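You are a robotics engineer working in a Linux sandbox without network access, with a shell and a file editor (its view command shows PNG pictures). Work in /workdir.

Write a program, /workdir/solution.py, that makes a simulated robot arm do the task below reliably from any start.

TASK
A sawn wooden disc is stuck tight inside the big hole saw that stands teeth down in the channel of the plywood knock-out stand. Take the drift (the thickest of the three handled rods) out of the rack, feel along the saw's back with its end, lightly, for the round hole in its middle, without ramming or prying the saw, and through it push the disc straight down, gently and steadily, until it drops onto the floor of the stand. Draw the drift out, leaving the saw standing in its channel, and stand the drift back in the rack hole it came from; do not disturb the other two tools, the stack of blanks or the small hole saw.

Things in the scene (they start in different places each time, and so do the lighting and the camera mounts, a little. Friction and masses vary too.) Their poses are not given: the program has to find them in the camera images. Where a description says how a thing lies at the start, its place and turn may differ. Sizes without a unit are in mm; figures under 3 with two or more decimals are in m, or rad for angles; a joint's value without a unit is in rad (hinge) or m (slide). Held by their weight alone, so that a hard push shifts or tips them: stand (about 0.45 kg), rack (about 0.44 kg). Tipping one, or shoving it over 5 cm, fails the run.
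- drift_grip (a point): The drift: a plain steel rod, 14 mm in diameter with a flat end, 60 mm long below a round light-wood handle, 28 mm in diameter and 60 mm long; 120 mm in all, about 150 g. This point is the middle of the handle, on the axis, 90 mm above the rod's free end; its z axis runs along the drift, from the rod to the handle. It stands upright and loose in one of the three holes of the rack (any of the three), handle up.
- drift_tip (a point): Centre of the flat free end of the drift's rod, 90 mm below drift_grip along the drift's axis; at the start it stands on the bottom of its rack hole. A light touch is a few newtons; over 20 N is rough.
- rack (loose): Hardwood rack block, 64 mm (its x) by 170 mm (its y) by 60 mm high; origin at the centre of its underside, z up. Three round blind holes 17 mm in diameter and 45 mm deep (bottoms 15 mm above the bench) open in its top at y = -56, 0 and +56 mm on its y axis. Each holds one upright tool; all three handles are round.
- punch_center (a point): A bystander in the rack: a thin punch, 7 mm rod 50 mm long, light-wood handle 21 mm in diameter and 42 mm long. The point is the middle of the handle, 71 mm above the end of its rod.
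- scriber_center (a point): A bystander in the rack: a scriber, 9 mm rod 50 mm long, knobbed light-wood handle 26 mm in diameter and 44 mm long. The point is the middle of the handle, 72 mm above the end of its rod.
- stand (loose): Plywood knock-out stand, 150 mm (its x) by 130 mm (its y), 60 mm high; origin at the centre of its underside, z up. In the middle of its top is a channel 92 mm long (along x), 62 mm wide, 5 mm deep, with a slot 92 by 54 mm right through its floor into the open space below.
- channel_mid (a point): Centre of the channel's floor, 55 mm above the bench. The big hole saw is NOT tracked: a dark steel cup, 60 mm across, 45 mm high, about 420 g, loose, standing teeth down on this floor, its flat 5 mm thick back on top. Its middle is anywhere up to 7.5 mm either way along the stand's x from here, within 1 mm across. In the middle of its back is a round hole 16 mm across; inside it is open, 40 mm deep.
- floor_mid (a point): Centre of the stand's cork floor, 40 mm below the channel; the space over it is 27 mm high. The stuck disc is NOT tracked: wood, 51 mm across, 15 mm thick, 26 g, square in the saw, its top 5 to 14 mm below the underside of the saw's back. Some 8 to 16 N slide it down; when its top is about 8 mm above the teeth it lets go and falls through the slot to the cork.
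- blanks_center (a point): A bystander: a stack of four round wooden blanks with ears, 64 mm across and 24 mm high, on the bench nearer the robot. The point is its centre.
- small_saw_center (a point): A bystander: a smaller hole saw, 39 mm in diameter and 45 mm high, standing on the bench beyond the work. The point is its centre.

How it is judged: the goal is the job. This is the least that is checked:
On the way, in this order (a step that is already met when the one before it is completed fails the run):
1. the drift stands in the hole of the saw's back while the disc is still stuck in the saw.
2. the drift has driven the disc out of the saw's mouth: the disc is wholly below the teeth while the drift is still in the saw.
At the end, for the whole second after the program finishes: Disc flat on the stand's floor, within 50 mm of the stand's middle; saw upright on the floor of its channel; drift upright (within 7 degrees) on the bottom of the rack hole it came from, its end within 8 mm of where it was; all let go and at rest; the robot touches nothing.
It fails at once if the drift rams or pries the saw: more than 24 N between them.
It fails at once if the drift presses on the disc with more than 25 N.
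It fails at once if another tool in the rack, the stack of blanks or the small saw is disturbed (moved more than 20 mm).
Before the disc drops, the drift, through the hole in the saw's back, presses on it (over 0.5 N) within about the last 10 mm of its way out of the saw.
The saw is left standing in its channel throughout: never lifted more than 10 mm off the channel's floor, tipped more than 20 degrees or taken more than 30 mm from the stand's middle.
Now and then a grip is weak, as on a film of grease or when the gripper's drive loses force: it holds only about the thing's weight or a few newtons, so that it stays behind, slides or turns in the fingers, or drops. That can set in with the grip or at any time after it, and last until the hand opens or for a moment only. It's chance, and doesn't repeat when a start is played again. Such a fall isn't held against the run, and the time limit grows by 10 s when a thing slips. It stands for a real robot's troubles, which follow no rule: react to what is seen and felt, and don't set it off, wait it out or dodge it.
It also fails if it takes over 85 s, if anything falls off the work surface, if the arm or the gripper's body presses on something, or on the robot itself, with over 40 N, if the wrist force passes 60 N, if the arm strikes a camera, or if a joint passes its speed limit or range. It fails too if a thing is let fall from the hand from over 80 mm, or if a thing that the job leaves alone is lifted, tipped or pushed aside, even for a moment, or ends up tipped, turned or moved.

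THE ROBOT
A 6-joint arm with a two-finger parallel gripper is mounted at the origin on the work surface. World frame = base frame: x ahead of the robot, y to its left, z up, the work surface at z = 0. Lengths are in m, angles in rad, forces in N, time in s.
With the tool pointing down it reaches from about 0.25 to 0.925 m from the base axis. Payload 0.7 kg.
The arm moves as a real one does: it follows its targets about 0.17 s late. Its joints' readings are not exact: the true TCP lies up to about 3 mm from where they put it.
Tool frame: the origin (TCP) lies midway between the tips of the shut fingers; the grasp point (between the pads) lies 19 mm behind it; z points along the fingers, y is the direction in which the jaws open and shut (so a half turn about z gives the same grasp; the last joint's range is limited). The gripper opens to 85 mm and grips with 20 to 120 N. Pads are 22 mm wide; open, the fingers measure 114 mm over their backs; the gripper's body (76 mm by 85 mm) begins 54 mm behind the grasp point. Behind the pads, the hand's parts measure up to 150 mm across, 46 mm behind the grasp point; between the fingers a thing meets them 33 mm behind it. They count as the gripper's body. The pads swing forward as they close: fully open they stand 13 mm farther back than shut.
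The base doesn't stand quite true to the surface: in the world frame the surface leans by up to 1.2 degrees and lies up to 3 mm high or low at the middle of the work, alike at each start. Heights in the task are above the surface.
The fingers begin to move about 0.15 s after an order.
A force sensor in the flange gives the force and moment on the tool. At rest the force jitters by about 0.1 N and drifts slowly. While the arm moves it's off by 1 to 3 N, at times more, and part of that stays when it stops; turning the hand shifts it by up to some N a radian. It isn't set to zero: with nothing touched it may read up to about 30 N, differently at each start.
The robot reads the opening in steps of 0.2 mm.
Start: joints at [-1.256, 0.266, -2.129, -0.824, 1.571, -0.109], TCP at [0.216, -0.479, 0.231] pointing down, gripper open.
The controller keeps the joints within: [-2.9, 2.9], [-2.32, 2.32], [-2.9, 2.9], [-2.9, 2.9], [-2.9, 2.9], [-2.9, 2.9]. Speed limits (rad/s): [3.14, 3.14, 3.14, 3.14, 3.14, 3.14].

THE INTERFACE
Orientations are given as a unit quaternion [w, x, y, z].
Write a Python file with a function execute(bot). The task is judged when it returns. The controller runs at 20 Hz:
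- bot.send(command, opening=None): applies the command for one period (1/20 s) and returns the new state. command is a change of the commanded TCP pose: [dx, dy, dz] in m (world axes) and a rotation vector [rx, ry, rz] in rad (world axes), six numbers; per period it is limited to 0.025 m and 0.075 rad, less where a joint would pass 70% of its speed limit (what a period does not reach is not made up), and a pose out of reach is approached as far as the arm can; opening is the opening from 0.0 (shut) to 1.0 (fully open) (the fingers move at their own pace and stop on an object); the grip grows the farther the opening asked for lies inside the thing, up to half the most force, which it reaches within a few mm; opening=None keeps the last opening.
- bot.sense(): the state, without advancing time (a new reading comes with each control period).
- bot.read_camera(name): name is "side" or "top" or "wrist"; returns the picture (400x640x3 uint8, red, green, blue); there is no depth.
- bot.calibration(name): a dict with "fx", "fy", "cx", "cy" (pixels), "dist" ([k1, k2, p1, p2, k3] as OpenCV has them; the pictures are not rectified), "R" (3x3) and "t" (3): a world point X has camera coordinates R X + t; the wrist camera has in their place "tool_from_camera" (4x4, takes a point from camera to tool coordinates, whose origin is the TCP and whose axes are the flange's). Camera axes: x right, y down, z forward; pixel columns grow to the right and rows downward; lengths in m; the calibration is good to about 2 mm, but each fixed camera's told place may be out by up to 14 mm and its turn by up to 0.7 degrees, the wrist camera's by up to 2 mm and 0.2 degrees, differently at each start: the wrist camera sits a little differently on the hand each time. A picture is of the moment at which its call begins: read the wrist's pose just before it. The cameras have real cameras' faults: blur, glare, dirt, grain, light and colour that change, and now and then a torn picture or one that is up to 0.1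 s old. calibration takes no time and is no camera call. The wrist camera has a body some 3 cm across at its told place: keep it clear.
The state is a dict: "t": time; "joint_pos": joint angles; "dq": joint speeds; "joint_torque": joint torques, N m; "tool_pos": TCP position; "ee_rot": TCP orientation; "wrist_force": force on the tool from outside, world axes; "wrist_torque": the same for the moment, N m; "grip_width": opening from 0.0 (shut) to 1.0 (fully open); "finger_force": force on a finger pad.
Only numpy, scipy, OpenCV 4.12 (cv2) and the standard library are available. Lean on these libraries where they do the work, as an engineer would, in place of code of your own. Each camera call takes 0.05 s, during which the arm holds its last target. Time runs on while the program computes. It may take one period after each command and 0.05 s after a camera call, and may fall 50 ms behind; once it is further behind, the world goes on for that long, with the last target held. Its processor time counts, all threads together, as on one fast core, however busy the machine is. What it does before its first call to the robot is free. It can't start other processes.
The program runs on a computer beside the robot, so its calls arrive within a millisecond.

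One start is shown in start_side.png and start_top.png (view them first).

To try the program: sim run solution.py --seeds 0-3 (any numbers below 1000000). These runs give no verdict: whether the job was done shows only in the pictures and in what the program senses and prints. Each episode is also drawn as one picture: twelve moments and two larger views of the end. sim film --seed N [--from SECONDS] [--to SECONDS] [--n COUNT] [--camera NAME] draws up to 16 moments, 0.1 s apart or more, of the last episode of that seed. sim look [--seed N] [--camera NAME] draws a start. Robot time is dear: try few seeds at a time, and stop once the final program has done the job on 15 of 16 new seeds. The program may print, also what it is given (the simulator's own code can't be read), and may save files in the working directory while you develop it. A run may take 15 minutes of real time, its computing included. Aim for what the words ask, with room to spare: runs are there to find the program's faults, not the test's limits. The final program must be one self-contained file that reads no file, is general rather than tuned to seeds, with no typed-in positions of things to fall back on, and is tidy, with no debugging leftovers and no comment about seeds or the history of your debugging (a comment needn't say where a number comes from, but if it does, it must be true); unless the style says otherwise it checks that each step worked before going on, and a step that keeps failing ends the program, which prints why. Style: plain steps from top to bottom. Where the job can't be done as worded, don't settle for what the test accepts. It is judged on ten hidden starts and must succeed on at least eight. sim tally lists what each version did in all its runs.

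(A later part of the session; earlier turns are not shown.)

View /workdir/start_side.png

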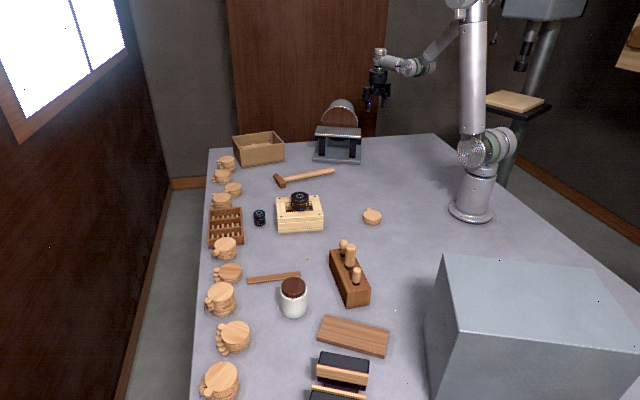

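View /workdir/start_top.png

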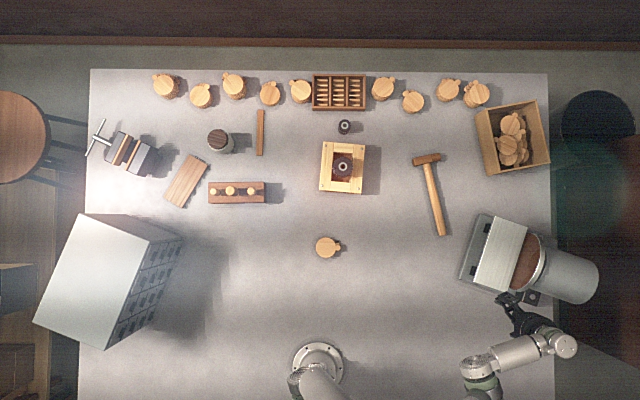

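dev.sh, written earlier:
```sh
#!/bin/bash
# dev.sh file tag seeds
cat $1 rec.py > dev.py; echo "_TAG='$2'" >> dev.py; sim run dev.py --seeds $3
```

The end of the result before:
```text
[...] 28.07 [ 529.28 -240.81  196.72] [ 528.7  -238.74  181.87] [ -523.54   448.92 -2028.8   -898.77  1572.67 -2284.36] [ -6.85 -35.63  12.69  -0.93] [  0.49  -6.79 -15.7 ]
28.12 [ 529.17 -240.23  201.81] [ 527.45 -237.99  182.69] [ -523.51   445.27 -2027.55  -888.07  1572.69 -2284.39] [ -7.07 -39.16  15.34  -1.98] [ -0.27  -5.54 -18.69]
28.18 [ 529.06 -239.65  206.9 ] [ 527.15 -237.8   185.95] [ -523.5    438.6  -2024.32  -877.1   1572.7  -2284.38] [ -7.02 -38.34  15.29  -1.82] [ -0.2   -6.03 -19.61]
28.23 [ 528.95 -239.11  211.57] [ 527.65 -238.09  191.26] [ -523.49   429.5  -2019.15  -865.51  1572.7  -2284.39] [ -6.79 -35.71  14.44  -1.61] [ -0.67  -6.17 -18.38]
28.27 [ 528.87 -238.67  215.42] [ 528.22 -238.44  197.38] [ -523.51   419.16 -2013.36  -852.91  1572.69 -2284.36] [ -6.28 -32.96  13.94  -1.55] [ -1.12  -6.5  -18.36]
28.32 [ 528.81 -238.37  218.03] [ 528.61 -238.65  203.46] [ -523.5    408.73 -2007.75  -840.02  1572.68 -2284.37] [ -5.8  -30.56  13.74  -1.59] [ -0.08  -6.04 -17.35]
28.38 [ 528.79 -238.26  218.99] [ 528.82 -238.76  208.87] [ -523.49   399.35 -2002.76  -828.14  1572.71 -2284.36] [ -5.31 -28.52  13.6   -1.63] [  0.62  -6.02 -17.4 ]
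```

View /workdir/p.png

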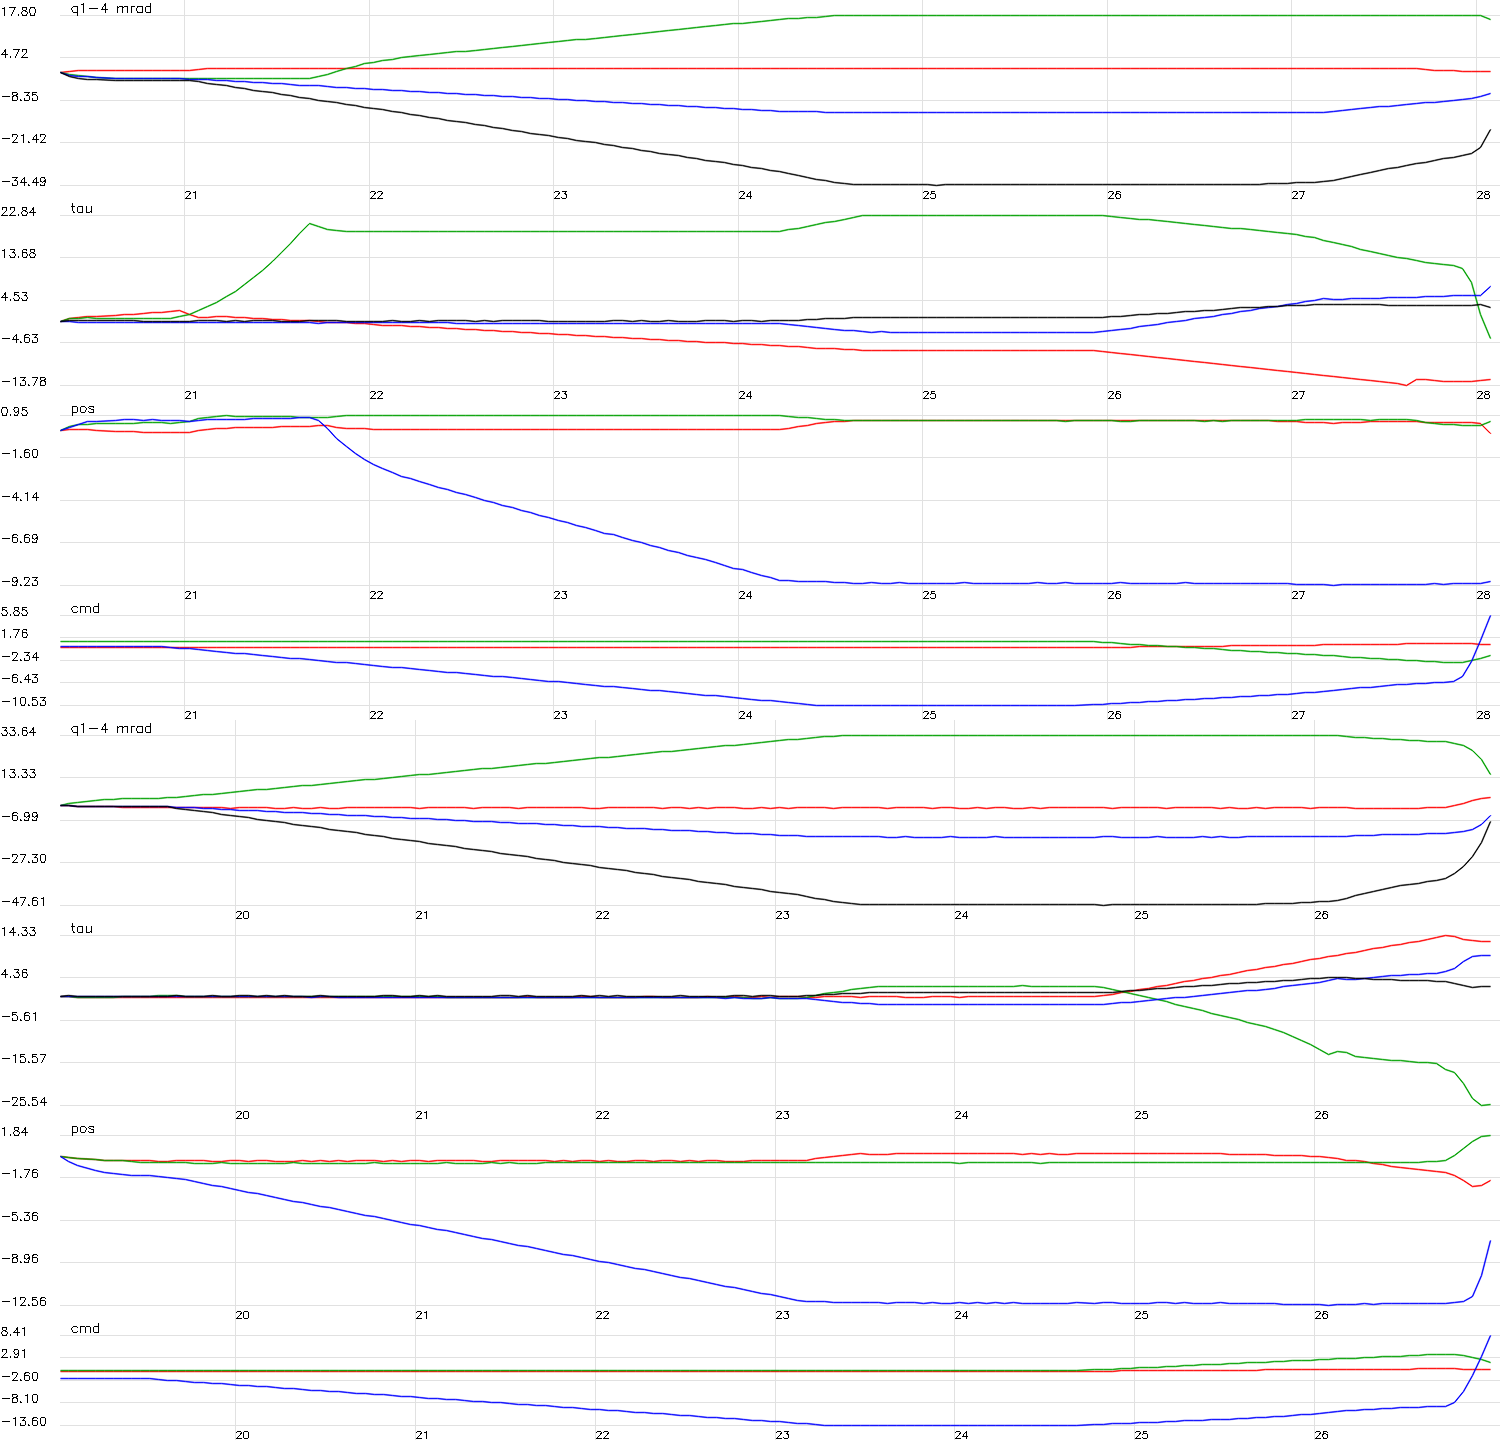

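```bash
cd /workdir; cat > part_see.py <<'E'
"""Knock a stuck disc out of a hole saw with the drift, then stand the drift back in its rack."""
import cv2
import numpy as np
from scipy.optimize import least_squares
from scipy.spatial.transform import Rotation

cv2.setNumThreads(1)

UP = np.array([0.0, 0.0, 1.0])
PERIOD = 0.05

# Sizes of the things, in m.
RACK_TOP, RACK_HOLE_DEPTH, RACK_HOLE_RADIUS, RACK_PITCH = 0.060, 0.045, 0.0085, 0.056
RACK_HALF = np.array([0.032, 0.085])
SAW_TOP, SAW_RING_RADIUS = 0.100, 0.0135    # a bright ring surrounds the hole in the saw's back
DRIFT_LENGTH, ROD_LENGTH, ROD_RADIUS, HANDLE_RADIUS = 0.120, 0.060, 0.007, 0.014
PAD_CENTRE = np.array([0.0, 0.0, -0.019])   # in the tool frame
STICK_OUT = 0.095                           # from the pads' centre to the drift's tip

# Weights on the logarithms of red, green and blue.
BRIGHT = np.float32([1, 1, 1]) / 3
RED = np.float32([1, -0.7, -0.3])           # rack against bench
PALE = np.float32([-0.5, 1, 0])             # handle against rack
WARM = np.float32([1, 0, -1])               # handle against bench


def heading(yaw):
    return np.array([np.cos(yaw), np.sin(yaw), 0.0])


def unit(v):
    return v / np.linalg.norm(v, axis=-1, keepdims=True)


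def at_height(point, z):
    return np.array([point[0], point[1], z])


# ---------------------------------------------------------------- seeing

class View:
    """A picture, with the pose of the camera that took it."""

    def __init__(self, picture, cal, axes, eye):
        self.picture, self.cal, self.axes, self.eye = picture, cal, axes, eye
        self.log = np.log(picture.astype(np.float32) + 15)

    def sample(self, points):
        """Log colour at which each of a 2-D array of points is seen."""
        cal = self.cal
        local = (points - self.eye) @ self.axes
        x, y = local[..., 0] / local[..., 2], local[..., 1] / local[..., 2]
        k1, k2, p1, p2, k3 = cal["dist"]
        r2 = x * x + y * y
        gain = 1 + r2 * (k1 + r2 * (k2 + r2 * k3))
        u = cal["cx"] + cal["fx"] * (x * gain + 2 * p1 * x * y + p2 * (r2 + 2 * x * x))
        v = cal["cy"] + cal["fy"] * (y * gain + 2 * p2 * x * y + p1 * (r2 + 2 * y * y))
        return cv2.remap(self.log, np.float32(u), np.float32(v), cv2.INTER_LINEAR,
                         borderMode=cv2.BORDER_REPLICATE)

    def in_tool_frame(self):
        mount = np.asarray(self.cal["tool_from_camera"])
        return View(self.picture, self.cal, mount[:3, :3], mount[:3, 3])


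def grid(centre, half, step):
    """A level grid of points around a centre."""
    nx, ny = np.round(np.broadcast_to(half, 2) / step).astype(int)
    x, y = np.mgrid[-nx:nx + 1, -ny:ny + 1] * step
    return np.stack([x, y, 0 * x], -1) + centre


def mean_over(image, mask):
    return cv2.filter2D(image, -1, np.float32(mask / mask.sum()), borderType=cv2.BORDER_REPLICATE)


def ring_mean(image, step, inner, outer):
    r = np.linalg.norm(grid(0, outer + step, step), axis=-1)
    mask = np.clip((outer - r) / step + 0.5, 0, 1)
    if inner:
        mask -= np.clip((inner - r) / step + 0.5, 0, 1)
    return mean_over(image, mask)


def rack_contrast(image, step, yaw, depth):
    """How far the image is higher just inside a rack's outline than just outside it."""
    points = grid(0, 0.115, step)
    across, along = points @ heading(yaw), points @ heading(yaw + np.pi / 2)
    beyond = np.maximum(abs(across) - RACK_HALF[0], abs(along) - RACK_HALF[1])
    return (mean_over(image, (beyond < 0) & (beyond > -depth))
            - mean_over(image, (beyond > 0) & (beyond < 0.015)))


def peak(score):
    return np.unravel_index(score.argmax(), score.shape)


def fit_outline(view, outline, guess, colour, reaches, prior=lambda x: []):
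    """Fit outline(x) -> (points, outward normals) to the edges across which the colour falls.

    Returns x and, for each point of the outline, whether an edge was found on it.
    """
    def across_sight(x):
        points, normals = outline(x)
        sight = unit(points - view.eye)
        return points, unit(normals - sight * np.sum(normals * sight, 1, keepdims=True))

    x, step = np.array(guess, float), 0.00025
    for reach in reaches:
        points, normals = across_sight(x)
        offsets = np.arange(-reach, reach + step / 2, step)
        strips = view.sample(points[:, None] + normals[:, None] * offsets[:, None])
        strips = np.sum(strips * np.reshape(colour, (-1, 1, 3)), -1)
        fall = -np.gradient(cv2.GaussianBlur(strips, (0, 0), 1.5, sigmaY=0.7), axis=1)
        crest = np.maximum(fall - 0.7 * fall.max(1, keepdims=True), 0) + 1e-9
        crest *= abs(offsets - offsets[fall.argmax(1), None]) < 0.001
        edges = points + normals * (crest @ offsets / crest.sum(1))[:, None]

        def misfit_mm(y):
            p, n = across_sight(y)
            return np.r_[1000 * np.sum((edges - p) * n, 1), prior(y)]

        fit = least_squares(misfit_mm, x, loss="cauchy", f_scale=max(0.3, 150 * reach),
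                            x_scale="jac", max_nfev=10)
        x = fit.x
    return x, (abs(fit.fun[:len(points)]) < 0.7) & (fall.max(1) > 0.004)


def fit_circle(view, centre, radius, colour):
    """Centre and radius of a level circle, and the share of it that was seen."""
    spokes = np.array([heading(a) for a in np.linspace(0, 2 * np.pi, 48, endpoint=False)])
    x, seen = fit_outline(view, lambda x: (at_height(x, centre[2]) + x[2] * spokes, spokes),
                          [*centre[:2], radius], colour, (0.0025, 0.002))
    return at_height(x, centre[2]), x[2], seen.mean()


def see_drift_in_hand(view, known=None):
    """The held drift against bare bench: (x and y at the pads, lean, stick-out), or None."""
    view = view.in_tool_frame()
    arc = np.linspace(-1.45, 1.45, 20)
    turn = np.r_[np.full(5, -np.pi / 2), arc, np.full(5, np.pi / 2)]
    back = np.r_[np.linspace(0.02, 0.004, 5), 0 * arc, np.linspace(0.004, 0.02, 5)]
    turn, back = np.r_[turn, turn], np.r_[back, ROD_LENGTH + 0.6 * back]
    on_rod = np.arange(60) < 30
    radius = np.where(on_rod, ROD_RADIUS, HANDLE_RADIUS)
    colour = np.where(on_rod[:, None], -BRIGHT, WARM)

    def outline(x):
        axis = np.array([np.sin(x[2]), 0, np.cos(x[2])])
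        pads = PAD_CENTRE + [x[0], x[1], 0]
        side = unit(np.cross(axis, view.eye - pads))
        normals = np.outer(np.cos(turn), np.cross(side, axis)) + np.outer(np.sin(turn), side)
        return pads + np.outer(x[3] - back, axis) + radius[:, None] * normals, normals

    base = np.array([0, 0, 0, STICK_OUT]) if known is None else known
    shifts = (-0.002, 0, 0.002) if known is None else (0,)
    guesses = [(base[0], base[1] + y, lean, STICK_OUT + slide) for y in shifts
               for lean in np.arange(-0.3, 0.301, 0.015) for slide in np.arange(-0.012, 0.037, 0.004)]
    points, normals = np.swapaxes([outline(g) for g in guesses], 0, 1)
    fall = np.sum((view.sample(points - 0.0015 * normals) - view.sample(points + 0.0015 * normals)) * colour, -1)
    guess = guesses[np.clip(fall, -0.2, 0.2).mean(1).argmax()]
    firmness = np.array([600, 100] if known is None else [2000, 2000])
    x, seen = fit_outline(view, outline, guess, colour, (0.003, 0.002, 0.002),
                          lambda x: np.repeat(firmness * (x[:2] - base[:2]), 4))
    return x, seen[on_rod].mean(), seen[~on_rod].mean(), outline(x)[0]
E
cat > t2.py <<'E'
from part_see import *
import pickle,glob,time
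np.set_printoptions(precision=2,suppress=True)
rows=[]
for f in sorted(glob.glob('d/r_c2*')):
    D=pickle.load(open(f,'rb')); W=[s for s in D['shots'] if s[0]=='wrist']; cal=D['cal']['wrist']; print(); r=[]
    for i in (5,6,7,8,9,12):
        v=View(W[i][2],cal,None,None); t=time.time(); x,a,b,P=see_drift_in_hand(v); t=time.time()-t
        v=v.in_tool_frame(); tip=PAD_CENTRE+[x[0],x[1],0]+x[3]*np.array([np.sin(x[2]),0,np.cos(x[2])]); tp=v.eye+(tip-v.eye)*(.076-v.eye[2])/(tip[2]-v.eye[2])
        print(i,x*[1e3,1e3,57.3,1e3],tp*1e3,round(a,2),round(b,2),round(t,3))
        uv=cv2.projectPoints((P-v.eye)@v.axes,np.zeros(3),np.zeros(3),np.array([[cal['fx'],0,cal['cx']],[0,cal['fy'],cal['cy']],[0,0,1]]),cal['dist'])[0][:,0]
        im=cv2.resize(W[i][2][180:280,225:325,::-1],None,fx=3,fy=3,interpolation=cv2.INTER_CUBIC); im=np.clip(im*(220/np.percentile(im,98)),0,255).astype('u1')
        for p in uv: cv2.circle(im,tuple(np.round((p-[225,180])*3+1).astype(int).tolist()),1,(0,255,0),-1)
        r.append(im)
    rows.append(np.hstack(r))
cv2.imwrite('m.png',np.vstack(rows))
E
python3 t2.py
```

View /workdir/m.png

```text

5 [ 0.13  3.71  5.48 83.27] [ 4.66  2.49 76.  ] 0.93 0.1 0.139
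6 [ 0.09 -0.05  0.18 96.1 ] [ 0.72  0.07 76.  ] 0.97 0.53 0.128
7 [-0.03 -0.04  0.85 94.12] [ 1.09 -0.14 76.  ] 0.93 0.7 0.122
8 [ 0.13 -0.09  0.78 94.26] [ 1.19 -0.17 76.  ] 0.87 0.63 0.122
9 [ 0.3   0.09  1.15 93.1 ] [ 1.61 -0.13 76.  ] 0.63 0.73 0.121
12 [ 0.11  3.49  4.28 86.18] [ 3.95  2.58 76.  ] 0.73 0.4 0.131

5 [  0.14  -0.81   0.06 107.98] [ 3.96  0.61 76.  ] 0.57 0.27 0.128
6 [ -0.01   0.09   1.72 146.53] [16.19  4.74 76.  ] 0.7 0.03 0.128
7 [-0.54  1.35  0.57 92.21] [-0.47  1.05 76.  ] 0.57 0.7 0.125
8 [-0.41  1.5   0.26 91.92] [-0.95  1.17 76.  ] 0.87 0.4 0.12
9 [-0.09  3.13 11.65 82.37] [13.05  1.64 76.  ] 0.33 0.57 0.127
12 [-0.08 -1.07  2.09 93.32] [ 2.81 -1.28 76.  ] 0.57 0.37 0.13

5 [ 0.03  1.2   4.57 87.6 ] [ 4.85  0.36 76.  ] 0.43 0.6 0.127
6 [  0.11   3.52   4.8  123.9 ] [16.92  5.94 76.  ] 0.77 0.13 0.124
7 [ 0.09  1.26  0.21 91.42] [-0.67  0.87 76.  ] 1.0 0.7 0.117
8 [ 0.03  1.12  0.08 92.21] [-0.69  0.82 76.  ] 0.77 0.7 0.122
9 [-0.23  0.62  7.96 86.16] [ 9.17 -0.49 76.  ] 0.3 0.7 0.13
12 [-0.21 -0.98  2.81 91.64] [ 3.27 -1.4  76.  ] 0.37 0.57 0.128
```

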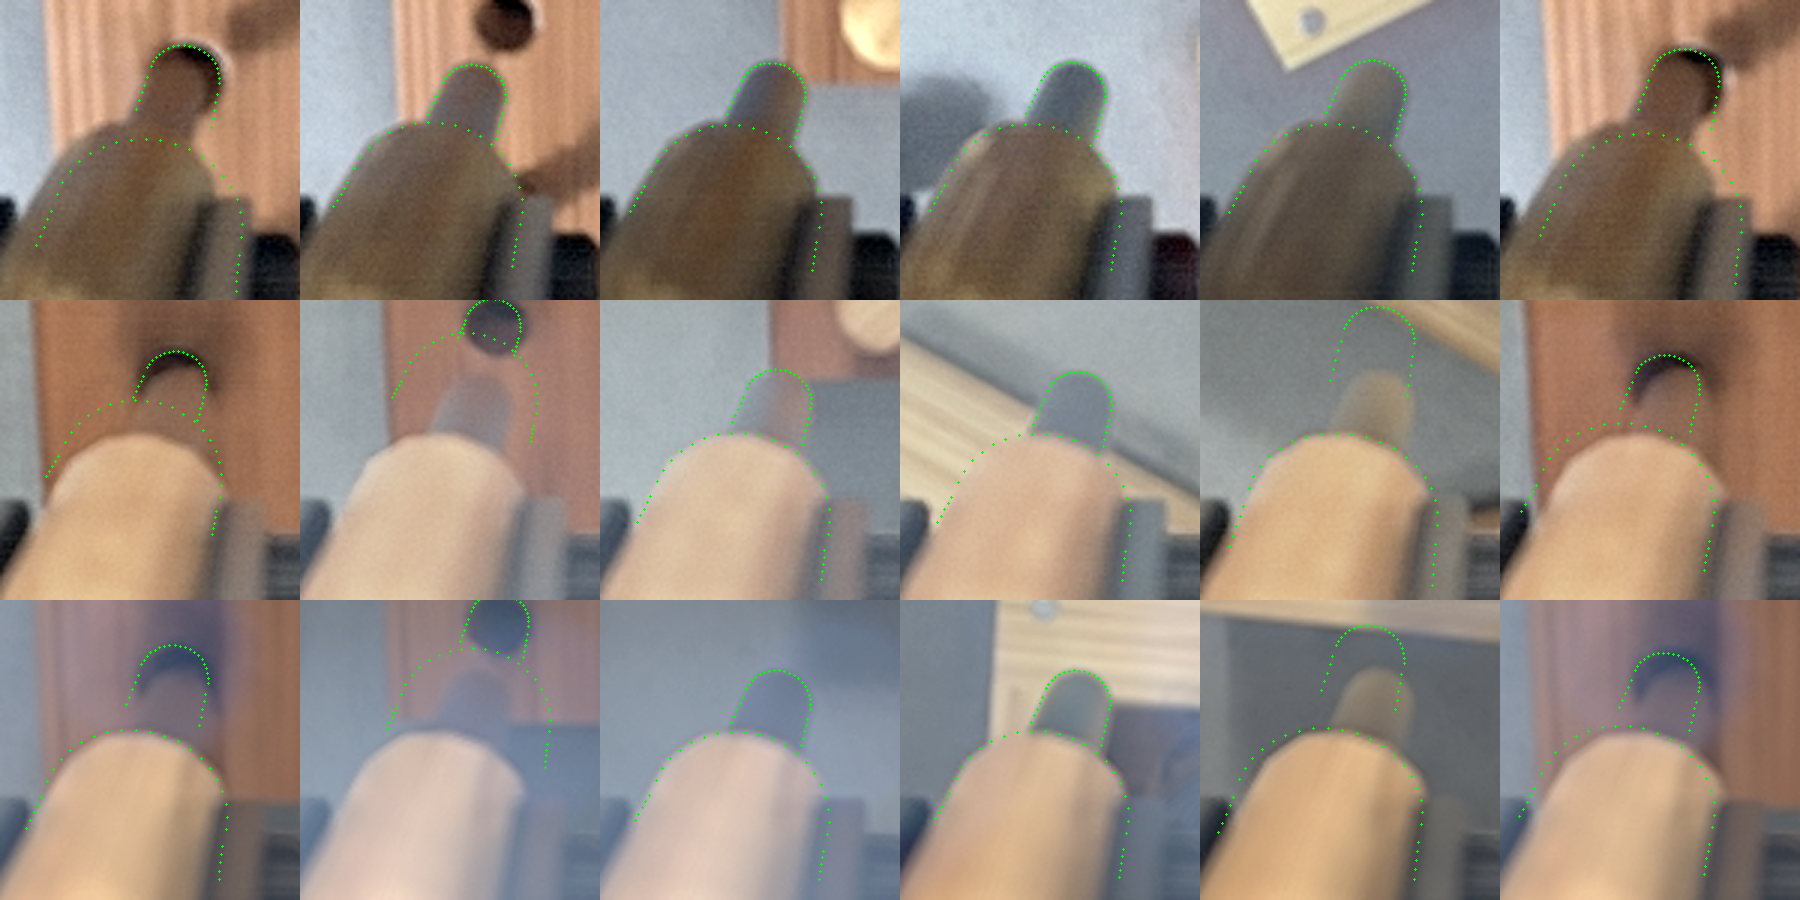

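```bash
cd /workdir; python3 - <<'E'
s=open('part_see.py').read()
s=s[:s.index('def see_drift_in_hand')]
s=s.replace('''        strips = np.sum(strips * np.reshape(colour, (-1, 1, 3)), -1)
        fall = -np.gradient(cv2.GaussianBlur(strips, (0, 0), 1.5, sigmaY=0.7), axis=1)
''','''        slope = np.gradient(cv2.GaussianBlur(strips, (0, 0), 1.5, sigmaY=0.7), axis=1)
        fall = np.linalg.norm(slope, axis=-1) if colour is None else -slope @ colour
''').replace('''    Returns x and, for''','''    With colour None any change of colour is an edge.
    Returns x and, for''').replace('''WARM = np.float32([1, 0, -1])               # handle against bench''','''WARM = np.float32([1, 0, -1])               # wood against bench''')
s+='''def candidates(score, points, count=3):
    """Indices of the best few well-separated peaks of a score map."""
    score = score.copy()
    for _ in range(count):
        index = peak(score)
        yield index
        score[np.linalg.norm(points - points[index], axis=-1) < 0.08] = -np.inf


def saw_score(view, points, step):
    """High where a bright ring lies on a dark cup that has pale wood around it."""
    light = view.sample(points) @ BRIGHT
    cup = ring_mean(light, step, 0.016, 0.028)
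    return np.minimum(2 * (ring_mean(light, step, 0.007, 0.013) - cup), ring_mean(light, step, 0.046, 0.064) - cup)


def survey(top):
    """From the top picture: likely places of the saw, and likely places and turns of the rack."""
    step = 0.004
    bench = grid(WORK_MIDDLE, WORK_HALF + 0.1, step)
    inside = np.all(abs(bench - WORK_MIDDLE)[..., :2] <= WORK_HALF, -1)
    score = saw_score(top, bench + SAW_TOP * UP, step)
    saws = [at_height(bench[i], SAW_TOP) for i in candidates(np.where(inside, score, -np.inf), bench)]

    red = top.sample(bench + RACK_TOP * UP) @ RED
    green = top.sample(bench + 0.112 * UP)[..., 1]
    knobs = cv2.dilate(ring_mean(green, step, 0, 0.010) - ring_mean(green, step, 0.017, 0.026), np.ones((3, 3)))
    yaws, scores = np.radians(np.arange(-90, 90, 7.5)), []
    for yaw in yaws:
        pitch = RACK_PITCH * heading(yaw + np.pi / 2)[:2] / step
        row = [np.roll(knobs, np.round(k * pitch).astype(int), (0, 1)) for k in (-1, 0, 1)]
        scores.append(np.maximum(rack_contrast(red, step, yaw, 0.032), 0)
                      * np.maximum(np.min(row, 0) + np.mean(row, 0), 0) * inside)
    racks = [(at_height(bench[i], RACK_TOP), yaws[np.argmax(scores, 0)[i]])
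             for i in candidates(np.max(scores, 0), bench)]
    return saws, racks


def bare_spots(top, near):
    """Stretches of bare, evenly lit bench, the best and nearest first."""
    step = 0.004
    bench = grid(WORK_MIDDLE, WORK_HALF + 0.1, step)
    colour = cv2.GaussianBlur(top.sample(bench), (0, 0), 1.0)
    change = cv2.morphologyEx(colour, cv2.MORPH_GRADIENT, np.ones((3, 3))).max(-1)
    warm = colour @ WARM
    busy = np.float32((change > 0.12) | (warm > np.median(warm) + 0.15))
    score = -ring_mean(busy, step, 0, 0.06) - ring_mean(busy, step, 0, 0.09) - 0.6 * np.linalg.norm(bench - near, axis=-1)
    score[np.any(abs(bench - WORK_MIDDLE)[..., :2] > WORK_HALF, -1)] = -np.inf
    return [bench[i] for i in candidates(score, bench)]


def see_rack(view, near, yaw):
    """Middle of the rack's top and its turn, or None."""
    step = 0.003
    points = grid(near, 0.15, step)
    red, close = view.sample(points) @ RED, np.linalg.norm(points - near, axis=-1) < 0.045
    yaws = yaw + np.radians(np.arange(-12, 13, 3))
    k, i, j = peak(np.array([rack_contrast(red, step, a, 0.012) * close for a in yaws]))
    sides = np.repeat([[1, 0], [-1, 0], [0, 1], [0, -1]], 20, 0)
    border = (sides + sides[:, ::-1] * np.tile(np.linspace(-0.9, 0.9, 20), 4)[:, None]) * RACK_HALF

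    def outline(x):
        axes = np.array([heading(x[3]), heading(x[3] + np.pi / 2)])
        return x[:3] + border @ axes, sides @ axes

    x, seen = fit_outline(view, outline, [*points[i, j], yaws[k]], RED, (0.006, 0.003, 0.002))
    print('rack', x, seen.mean())
    return (x[:3], x[3]) if seen.mean() > 0.55 and abs(x[2] - RACK_TOP) < 0.015 else None


def see_handle(view, near):
    """Centre and apparent radius of the round handle that stands below the camera, at near's height."""
    step = 0.001
    points = grid(near, 0.034, step)
    pale, close = view.sample(points) @ PALE, np.linalg.norm(points - near, axis=-1) < 0.012
    radii = np.arange(0.008, 0.0151, 0.001)
    k, i, j = peak(np.array([(ring_mean(pale, step, r - 0.003, r) - ring_mean(pale, step, r, r + 0.003)) * close
                             for r in radii]))
    centre, radius, seen = fit_circle(view, points[i, j], radii[k], PALE)
    print('handle', (centre - near) * 1e3, radius * 1e3, seen)
    return centre, radius if seen > 0.5 else 0.0


def see_saw_hole(view, near, reach):
    """Where the middle of the saw's bright ring is seen, at near's height, or None."""
    step = 0.001
    points = grid(near, reach + 0.028, step)
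    light = view.sample(points) @ BRIGHT
    surround = np.maximum(ring_mean(light, step, 0, 0.006), ring_mean(light, step, 0.015, 0.027))
    score = (ring_mean(light, step, 0.0085, 0.0125) - surround) * (np.linalg.norm(points - near, axis=-1) < reach)
    centre, radius, seen = fit_circle(view, points[peak(score)], SAW_RING_RADIUS, BRIGHT)
    print('saw', centre * 1e3, radius * 1e3, seen, score.max())
    return centre if score.max() > 0.1 and seen > 0.7 and abs(radius - SAW_RING_RADIUS) < 0.0015 else None


def see_rack_hole(view, near):
    """Centre of an empty rack hole, at near's height, or None."""
    step = 0.001
    points = grid(near, 0.03, step)
    light = view.sample(points)[..., 0]
    score = ring_mean(light, step, 0.009, 0.012) - ring_mean(light, step, 0.005, 0.008)
    score *= np.linalg.norm(points - near, axis=-1) < 0.015
    centre, radius, seen = fit_circle(view, points[peak(score)], RACK_HOLE_RADIUS, np.float32([-1, 0, 0]))
    print('rack hole', (centre - near) * 1e3, radius * 1e3, seen, score.max())
    return centre if seen > 0.6 and abs(radius - RACK_HOLE_RADIUS) < 0.002 else None


def see_drift_in_hand(view):
    """The held drift against bare bench: its tip and its direction in the tool frame, or None."""
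    view = view.in_tool_frame()
    arc, flank = np.linspace(-1.45, 1.45, 20), np.linspace(0.004, 0.02, 5)
    turn = np.r_[np.full(5, -np.pi / 2), arc, np.full(5, np.pi / 2), arc]
    back = np.r_[flank[::-1], 0 * arc, flank, 0 * arc + ROD_LENGTH + 0.003]
    on_rod = back < ROD_LENGTH
    radius = np.where(on_rod, ROD_RADIUS, HANDLE_RADIUS)[:, None]

    def pose(x):
        """x: sideways offsets at the pads, lean between the pads, stick-out."""
        axis = np.array([np.sin(x[2]), 0, np.cos(x[2])])
        return PAD_CENTRE + [x[0], x[1], 0] + x[3] * axis, axis

    def outline(x):
        tip, axis = pose(x)
        side = unit(np.cross(axis, view.eye - tip))
        normals = np.outer(np.cos(turn), np.cross(side, axis)) + np.outer(np.sin(turn), side)
        return tip - np.outer(back, axis) + radius * normals, normals

    guesses = [(0, y, lean, STICK_OUT + slide) for y in (-0.002, 0, 0.002)
               for lean in np.arange(-0.3, 0.301, 0.015) for slide in np.arange(-0.012, 0.037, 0.004)]
    points, normals = np.swapaxes([outline(g) for g in guesses], 0, 1)
    change = view.sample(points - 0.0015 * normals) - view.sample(points + 0.0015 * normals)
    change = np.where(on_rod, np.linalg.norm(change, axis=-1), change @ WARM)
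    x, seen = fit_outline(view, outline, guesses[np.minimum(change, 0.25).mean(1).argmax()], None,
                          (0.0025, 0.002, 0.002), lambda x: np.repeat([600, 100] * x[:2], 4))
    print('drift', x * [1e3, 1e3, 57.3, 1e3], pose(x)[0] * 1e3, seen[on_rod].mean(), seen[~on_rod].mean())
    return pose(x) if seen[on_rod].mean() > 0.7 and seen[~on_rod].mean() > 0.5 else None


'''
s=s.replace("# Weights on","WORK_MIDDLE, WORK_HALF = np.array([0.55, 0.0, 0.0]), np.array([0.21, 0.36])   # the part of the bench searched\n\n# Weights on")
open('see.py','w').write(s)
E
cat > act.py <<'E'
# ---------------------------------------------------------------- moving

class Failed(Exception):
    """A step has kept failing."""


class Slipped(Exception):
    """The drift has moved in the fingers, or left them."""


def pointing_down(yaw):
    return Rotation.from_euler("xz", [np.pi, yaw])


class Arm:
    """Keeps the commanded pose, and the latest state."""

    def __init__(self, bot):
        self.bot, self.cal = bot, bot.calibration("wrist")
        self.state = bot.sense()
        self.goal = self.position.copy()
        self.turn = Rotation.from_quat(self.state["ee_rot"], scalar_first=True)
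        self.zero = self.state["wrist_force"]
        self.holding = False

    @property
    def position(self):
        return np.asarray(self.state["tool_pos"])

    @property
    def force(self):
        return self.state["wrist_force"] - self.zero

    @property
    def width(self):
        return 0.085 * self.state["grip_width"]

    def step(self, goal=None, turn=None, opening=None):
        goal = self.goal if goal is None else goal
        turn = self.turn if turn is None else turn
        self.state = self.bot.send(np.r_[goal - self.goal, (turn * self.turn.inv()).as_rotvec()], opening)
        self.goal, self.turn = goal, turn
        if self.holding and self.width < HANDLE_RADIUS:
            self.holding = False
            raise Slipped("the drift has left the fingers")

    def wait(self, seconds, opening=None):
        for _ in range(round(seconds / PERIOD)):
            self.step(opening=opening)

    def tare(self):
        readings = []
        for _ in range(4):
            self.step()
            readings.append(self.state["wrist_force"])
        self.zero = np.mean(readings, 0)

    def glide(self, goal, turn=None, speed=0.35):
        """A smooth straight move."""
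        start, start_turn = self.goal, self.turn
        spin = np.zeros(3) if turn is None else (turn * start_turn.inv()).as_rotvec()
        way = np.linalg.norm(goal - start)
        steps = int(max(1.5 * way / speed, np.sqrt(6 * way / 1.0), 1.5 * np.linalg.norm(spin) / 1.3) / PERIOD) + 1
        for u in np.linspace(0, 1, steps + 1)[1:]:
            u = u * u * (3 - 2 * u)
            self.step(start + u * (goal - start), Rotation.from_rotvec(u * spin) * start_turn)

    def lower(self, end, speed, limit, axis=-UP):
        """Go down the line through end; True if stopped before it by more than limit newtons."""
        while (end - self.position) @ axis > 0:
            if self.force[2] > limit:
                return True
            off = end - self.position
            self.step(self.goal + speed * PERIOD * axis + 0.05 * (off - axis * (off @ axis)))
        return False

    def touch(self, end):
        """Creep down towards end; True once resting lightly on something."""
        while self.lower(end, 0.002, 1.5):
            self.wait(0.25)
            if self.force[2] > 2.0:
                return True
            self.zero = self.state["wrist_force"]
        return False

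    def look(self, eye=None, turn=None):
        """A wrist picture, after bringing the camera to eye."""
        mount = np.asarray(self.cal["tool_from_camera"])
        if eye is not None:
            self.glide(eye - (self.turn if turn is None else turn).apply(mount[:3, 3]), turn)
        self.wait(0.45)
        state = self.bot.sense()
        hand = Rotation.from_quat(state["ee_rot"], scalar_first=True).as_matrix()
        return View(self.bot.read_camera("wrist"), self.cal, hand @ mount[:3, :3],
                    state["tool_pos"] + hand @ mount[:3, 3])


def look_from_top(bot):
    cal = bot.calibration("top")
    picture = np.median([bot.read_camera("top") for _ in range(3)], 0)
    axes = np.asarray(cal["R"]).T
    return View(picture, cal, axes, -axes @ cal["t"])


# ---------------------------------------------------------------- the steps

CARRY_HEIGHT = 0.21     # of the TCP: the drift's tip then clears the other tools and the saw
PUSH_DEPTH = 0.048      # of the tip below the saw's back


def find_rack(arm, racks, saw):
    """Middle of the rack's top and the hand's yaw that puts the jaws across its row of tools."""
    arm.glide(arm.goal + 0.05 * UP)
    for near, yaw in racks:
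        azimuth = max(np.arctan2(p[1], p[0]) for p in (near, saw))
        quarter = -np.pi / 2 if azimuth - yaw + np.pi / 2 < 2.4 else np.pi / 2
        if quarter > 0:
            arm.glide((arm.goal + near + 0.16 * UP) / 2, pointing_down(0))
        for _ in range(2):
            view = arm.look(near + 0.04 * heading(yaw + quarter) + 0.3 * UP, pointing_down(yaw + quarter))
            found = see_rack(view, near, yaw)
            if found:
                return found[0], found[1] + quarter
    raise Failed("the rack was not found")


def find_drift(arm, rack, yaw):
    """The rack hole with the thickest handle over it, and the top of that handle."""
    for _ in range(2):
        seen = []
        for k in (1, 0, -1):
            hole = rack + k * RACK_PITCH * heading(yaw)
            view = arm.look(hole + 0.25 * UP, pointing_down(yaw))
            top, radius = see_handle(view, hole + (DRIFT_LENGTH - RACK_HOLE_DEPTH) * UP)
            seen.append((radius, hole, top))
        radius, hole, top = max(seen, key=lambda s: s[0])
        if abs(radius - HANDLE_RADIUS) < 0.0022:
            return hole, top
    raise Failed("no handle in the rack is as thick as the drift's")


def grasp(arm, top):
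    """Take the upright drift by the handle whose top is at top, and lift it clear."""
    grip = top - (DRIFT_LENGTH - STICK_OUT - PAD_CENTRE[2]) * UP
    arm.step(opening=0.65)
    arm.glide(top + 0.015 * UP)
    arm.glide(grip, speed=0.1)
    arm.wait(0.2)
    arm.wait(0.8, opening=0.0)
    print('grasp', arm.state['t'], arm.width, arm.state['finger_force'], (arm.position - grip) * 1e3)
    if abs(arm.width - 2 * HANDLE_RADIUS) > 0.004:
        raise Slipped("the fingers did not close on the handle")
    arm.holding = True
    arm.glide(grip + 0.055 * UP, speed=0.08)
    arm.glide(at_height(grip, CARRY_HEIGHT))


def measure_drift(arm, spots):
    """Tip and direction of the held drift in the tool frame, from pictures over bare bench."""
    for spot in spots:
        arm.glide(at_height(spot, CARRY_HEIGHT))
        pictures = []
        for _ in range(5):
            arm.step(arm.goal + [0.002, 0.002, 0])
            pictures.append(arm.bot.read_camera("wrist"))
        found = see_drift_in_hand(View(np.mean(pictures, 0), arm.cal, None, None))
        if found:
            return found
    raise Failed("the drift's rod cannot be made out in the hand")


def find_saw_hole(arm, saws, tip):
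    """Centre of the hole in the saw's back, from one view straight above it and one from beside the tip."""
    ahead = arm.turn.apply([1, 0, 0])
    for near in saws:
        first = arm.look(near + 0.245 * UP)
        seen_first = see_saw_hole(first, near, 0.04)
        if seen_first is None:
            continue
        arm.glide(seen_first - 0.016 * ahead + 0.02 * UP - arm.turn.apply(tip))
        second = arm.look()
        seen_second = see_saw_hole(second, seen_first, 0.01)
        if seen_second is None:
            continue
        rays = np.array([seen_first - first.eye, seen_second - second.eye])
        a, b = np.linalg.lstsq(rays.T * [1, -1], second.eye - first.eye, rcond=None)[0]
        print('hole', (second.eye + b * rays[1]) * 1e3, (first.eye + a * rays[0] - second.eye - b * rays[1]) * 1e3)
        return second.eye + b * rays[1]
    raise Failed("the hole in the saw's back was not found")


def slide_into_hole(arm, aim, way):
    """Slide the resting tip along way, past aim; True if it sinks into the hole."""
    rest = arm.position[2]
    for _ in range(120):
        if arm.position[2] < rest - 0.0015:
            return True
        if (arm.position - aim) @ way > 0.003 or np.linalg.norm(arm.force) > 12:
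            return False
        if arm.force[2] > 2.0:
            arm.step(arm.goal + 0.003 * PERIOD * way)
        else:
            arm.step(arm.goal - way * ((arm.goal - arm.position) @ way) - 0.003 * PERIOD * UP)
    return False


def feel_for_hole(arm, hole, tip):
    """Rest the tip on the saw's back beside the hole and slide it in; returns the TCP at the hole's mouth."""
    # Sliding round the base's axis leaves the joints that carry the touch at rest, so the touch stays light.
    outward = unit(at_height(hole, 0))
    way = np.cross(UP, outward)
    centre = hole - arm.turn.apply(tip)
    for shift in (0, 0.0012, -0.0012):
        aim = centre + shift * outward
        arm.glide(aim - 0.010 * way + 0.012 * UP)
        arm.glide(aim - 0.004 * way + 0.007 * UP)
        arm.tare()
        arm.lower(aim - 0.004 * way + 0.004 * UP, 0.005, 3.0)
        if not arm.touch(aim - 0.004 * way - 0.006 * UP):
            break
        centre[2] = arm.position[2]
        print('touch', arm.state['t'], (arm.position - aim) @ np.c_[outward, way, UP] * 1e3, arm.force)
        ok = slide_into_hole(arm, aim, way)
        print('slid', ok, arm.state['t'], (arm.position - aim) @ np.c_[outward, way, UP] * 1e3, arm.force)
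        if ok:
            return at_height(arm.position, centre[2])
        arm.glide(at_height(arm.position, centre[2] + 0.012))
    raise Slipped("no hole was felt where it was seen")


def push_disc(arm, mouth, axis):
    """Push straight down at a steady pace until the tip is well below the saw's teeth."""
    if arm.lower(mouth + PUSH_DEPTH * axis, 0.006, 21.0, axis):
        arm.glide(mouth + 0.02 * UP)
        raise Slipped("the disc does not give way")
    arm.wait(0.3)
    print('pushed', arm.state['t'], arm.force)


def draw_out(arm, mouth):
    arm.glide(mouth + 0.008 * UP, speed=0.05)
    arm.glide(at_height(mouth, CARRY_HEIGHT))


def stand_in_rack(arm, hole, tip):
    """Stand the held drift on the bottom of a rack hole and let go."""
    for _ in range(3):
        seen = see_rack_hole(arm.look(at_height(hole, CARRY_HEIGHT + 0.143)), hole)
        mouth = (hole if seen is None else seen) - arm.turn.apply(tip)
        arm.glide(at_height(mouth, CARRY_HEIGHT - 0.02))
        arm.glide(mouth + 0.007 * UP)
        arm.wait(0.1)
        arm.tare()
        if not arm.lower(mouth - 0.005 * UP, 0.005, 3.0):
            arm.lower(mouth - (RACK_HOLE_DEPTH - 0.005) * UP, 0.02, 6.0)
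            arm.touch(mouth - (RACK_HOLE_DEPTH + 0.01) * UP)
        print('rack down', arm.state['t'], (arm.position - mouth) * 1e3, arm.force)
        if mouth[2] - arm.position[2] > RACK_HOLE_DEPTH - 0.01:
            arm.holding = False
            arm.wait(0.7, opening=0.65)
            arm.glide(arm.goal + 0.065 * UP)
            return
        arm.glide(at_height(arm.goal, CARRY_HEIGHT))
    raise Failed("the drift does not go into its rack hole")


def execute(bot):
    top = look_from_top(bot)
    saws, racks = survey(top)
    arm = Arm(bot)
    try:
        rack, yaw = find_rack(arm, racks, saws[0])
        home, handle = find_drift(arm, rack, yaw)
        spots = bare_spots(top, (rack + saws[0]) / 2)
        grasp(arm, handle)
        tip, axis = measure_drift(arm, spots)
        hole = find_saw_hole(arm, saws, tip)
        mouth = feel_for_hole(arm, hole, tip)
        push_disc(arm, mouth, arm.turn.apply(axis))
        draw_out(arm, mouth)
        tip, axis = measure_drift(arm, spots)
        stand_in_rack(arm, home, tip)
        see_handle(arm.look(home + 0.25 * UP), handle)
    except (Failed, Slipped) as why:
        print("Stopped:", why)
E
cat see.py act.py > v1.py; ./dev.sh v1.py v1 0-2
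```

```text
seed 0: ran (46.79 s, 0.24 s of it while the program computed)
  peaks (forces smoothed over 0.04 s; joint_speed as a share of its limit): {'wrist_N': 6.41, 'joint_speed': 0.29}
  printed:
    rack [0.5815 0.1324 0.0606 0.1854] 0.9375
    handle [-0.466   0.3991  0.    ] 8.76770121818333 1.0
    handle [-0.7297  0.3881  0.    ] 13.489159323487243 1.0
    handle [-0.3779  0.057   0.    ] 10.807425839948683 0.8333333333333334
    grasp 10.7083 0.02667049180327869 58.58421206474304 [ 0.4291 -0.209   0.9645]
    drift [-0.0102  0.4094  0.6078 95.871 ] [ 1.0068  0.4094 76.8656] 1.0 0.9
    saw [ 528.3404 -245.6292  100.    ] 13.378461088832196 0.9791666666666666 0.595839
    saw [ 528.7062 -245.104   100.    ] 13.294905635541243 0.9375 0.39825678
    hole [ 528.5521 -245.6647  102.5216] [-0.1517  0.0559  0.0032]
    touch 20.2833 [ 0.2695 -3.5906  0.06  ] [-0.4274  0.6604  3.2705]
    slid True 21.7833 [-0.7502 -0.7587 -1.5344] [0.5081 0.996  0.2183]
    pushed 30.1833 [1.2475 1.2237 1.021 ]
    drift [ 0.0173  0.7121  0.5458 95.94  ] [ 0.9313  0.7121 76.9356] 1.0 1.0
    rack hole [-2.7788 -0.2338  0.    ] 6.505834576828353 0.8333333333333334 0.76312923
    rack down 42.9417 [  0.5503  -0.5837 -44.96  ] [-0.9463  0.3905  4.5998]
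    handle [-2.369  -0.3261  0.    ] 13.464423608359034 1.0
    d/r_v1_39854.pkl
seed 1: ran (48.31 s, 0.26 s of it while the program computed)
  peaks (forces smoothed over 0.04 s; joint_speed as a share of its limit): {'wrist_N': 6.3, 'joint_speed': 0.3}
  printed:
    rack [ 0.6473 -0.2223  0.0653 -0.1519] 0.875
    handle [0.0547 0.4853 0.    ] 8.93954773146357 0.8541666666666666
    handle [0.9415 0.5152 0.    ] 12.435369324443023 0.9375
    handle [1.4409 1.2188 0.    ] 9.462032585001248 0.8541666666666666
    grasp 9.8667 0.02667049180327869 58.689905405044556 [ 0.3609 -0.5296  1.0495]
    drift [-0.0616 -0.4508 -0.1026 98.3979] [-0.2378 -0.4508 79.3977] 1.0 0.9
    saw [457.5023  36.3287 100.    ] 13.210217192810546 1.0 0.47297287
    saw [457.6942  36.299  100.    ] 13.191333095929531 1.0 0.5056801
    hole [457.6768  36.2741 100.131 ] [-0.18    0.0619 -0.0122]
    touch 20.1917 [ 0.3671 -3.8127 -0.72  ] [-1.1277 -0.1915  4.3026]
    slid True 22.3917 [-0.6978  0.2009 -2.2827] [ 0.5324 -0.0224  0.2967]
    pushed 30.6417 [0.0703 0.5689 0.1917]
    drift [-0.1677 -0.7947 -0.0908 98.8596] [-0.3244 -0.7947 79.8595] 1.0 1.0
    rack hole [-0.5307  1.2198  0.    ] 6.218869022493788 0.9583333333333334 1.0219841
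    rack down 44.4583 [ -0.0127  -0.6242 -47.8137] [-1.7625  0.7216  3.581 ]
    handle [-1.8537 -0.8159  0.    ] 13.169020572078221 0.7083333333333334
    d/r_v1_28025.pkl
seed 2: ran (48.58 s, 0.23 s of it while the program computed)
  peaks (forces smoothed over 0.04 s; joint_speed as a share of its limit): {'wrist_N': 9.13, 'joint_speed': 0.36}
  printed:
    rack [ 0.4496  0.0573  0.0598 -0.1873] 0.9375
    handle [0.3099 0.6149 0.    ] 13.447196450221247 0.8958333333333334
    handle [0.1671 0.5067 0.    ] 8.882468279859905 1.0
    handle [0.0749 0.2319 0.    ] 10.933429206268082 0.8958333333333334
    grasp 10.3 0.02667049180327869 58.54685604572296 [ 0.5345 -0.2736  0.9824]
    drift [-0.0371 -0.1076  0.1138 98.3572] [ 0.1583 -0.1076 79.3571] 1.0 0.85
    saw [ 434.8166 -246.0969  100.    ] 13.088065508300506 0.9166666666666666 0.3487134
    saw [ 435.3702 -246.1209  100.    ] 12.94313261787519 0.9375 0.21682787
    hole [ 435.1803 -246.3722  101.3649] [-0.2985  0.2879  0.0115]
    touch 21.025 [ 0.3818 -4.536  -2.2276] [-0.8105  1.6187  5.1406]
    slid True 22.925 [-0.751   0.5676 -3.788 ] [ 0.3693  0.2142 -0.2319]
    pushed 31.225 [ 1.0907 -0.3708  0.1086]
    drift [ 0.0494  0.3543  0.2306 98.0037] [ 0.4439  0.3543 79.0029] 1.0 1.0
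    rack hole [-3.4592  0.3916  0.    ] 7.66016138454343 0.7708333333333334 0.43066645
    rack down 44.7333 [  0.2502  -0.4822 -47.0226] [-1.587   0.5942  5.591 ]
    handle [-4.5997 -0.2749  0.    ] 13.48656474029433 0.9583333333333334
    d/r_v1_64649.pkl
seed 0 drawn, picture: /workdir/pics/film_12_0.png
seed 1 drawn, picture: /workdir/pics/film_12_1.png
seed 2 drawn, picture: /workdir/pics/film_12_2.png
3 run
```

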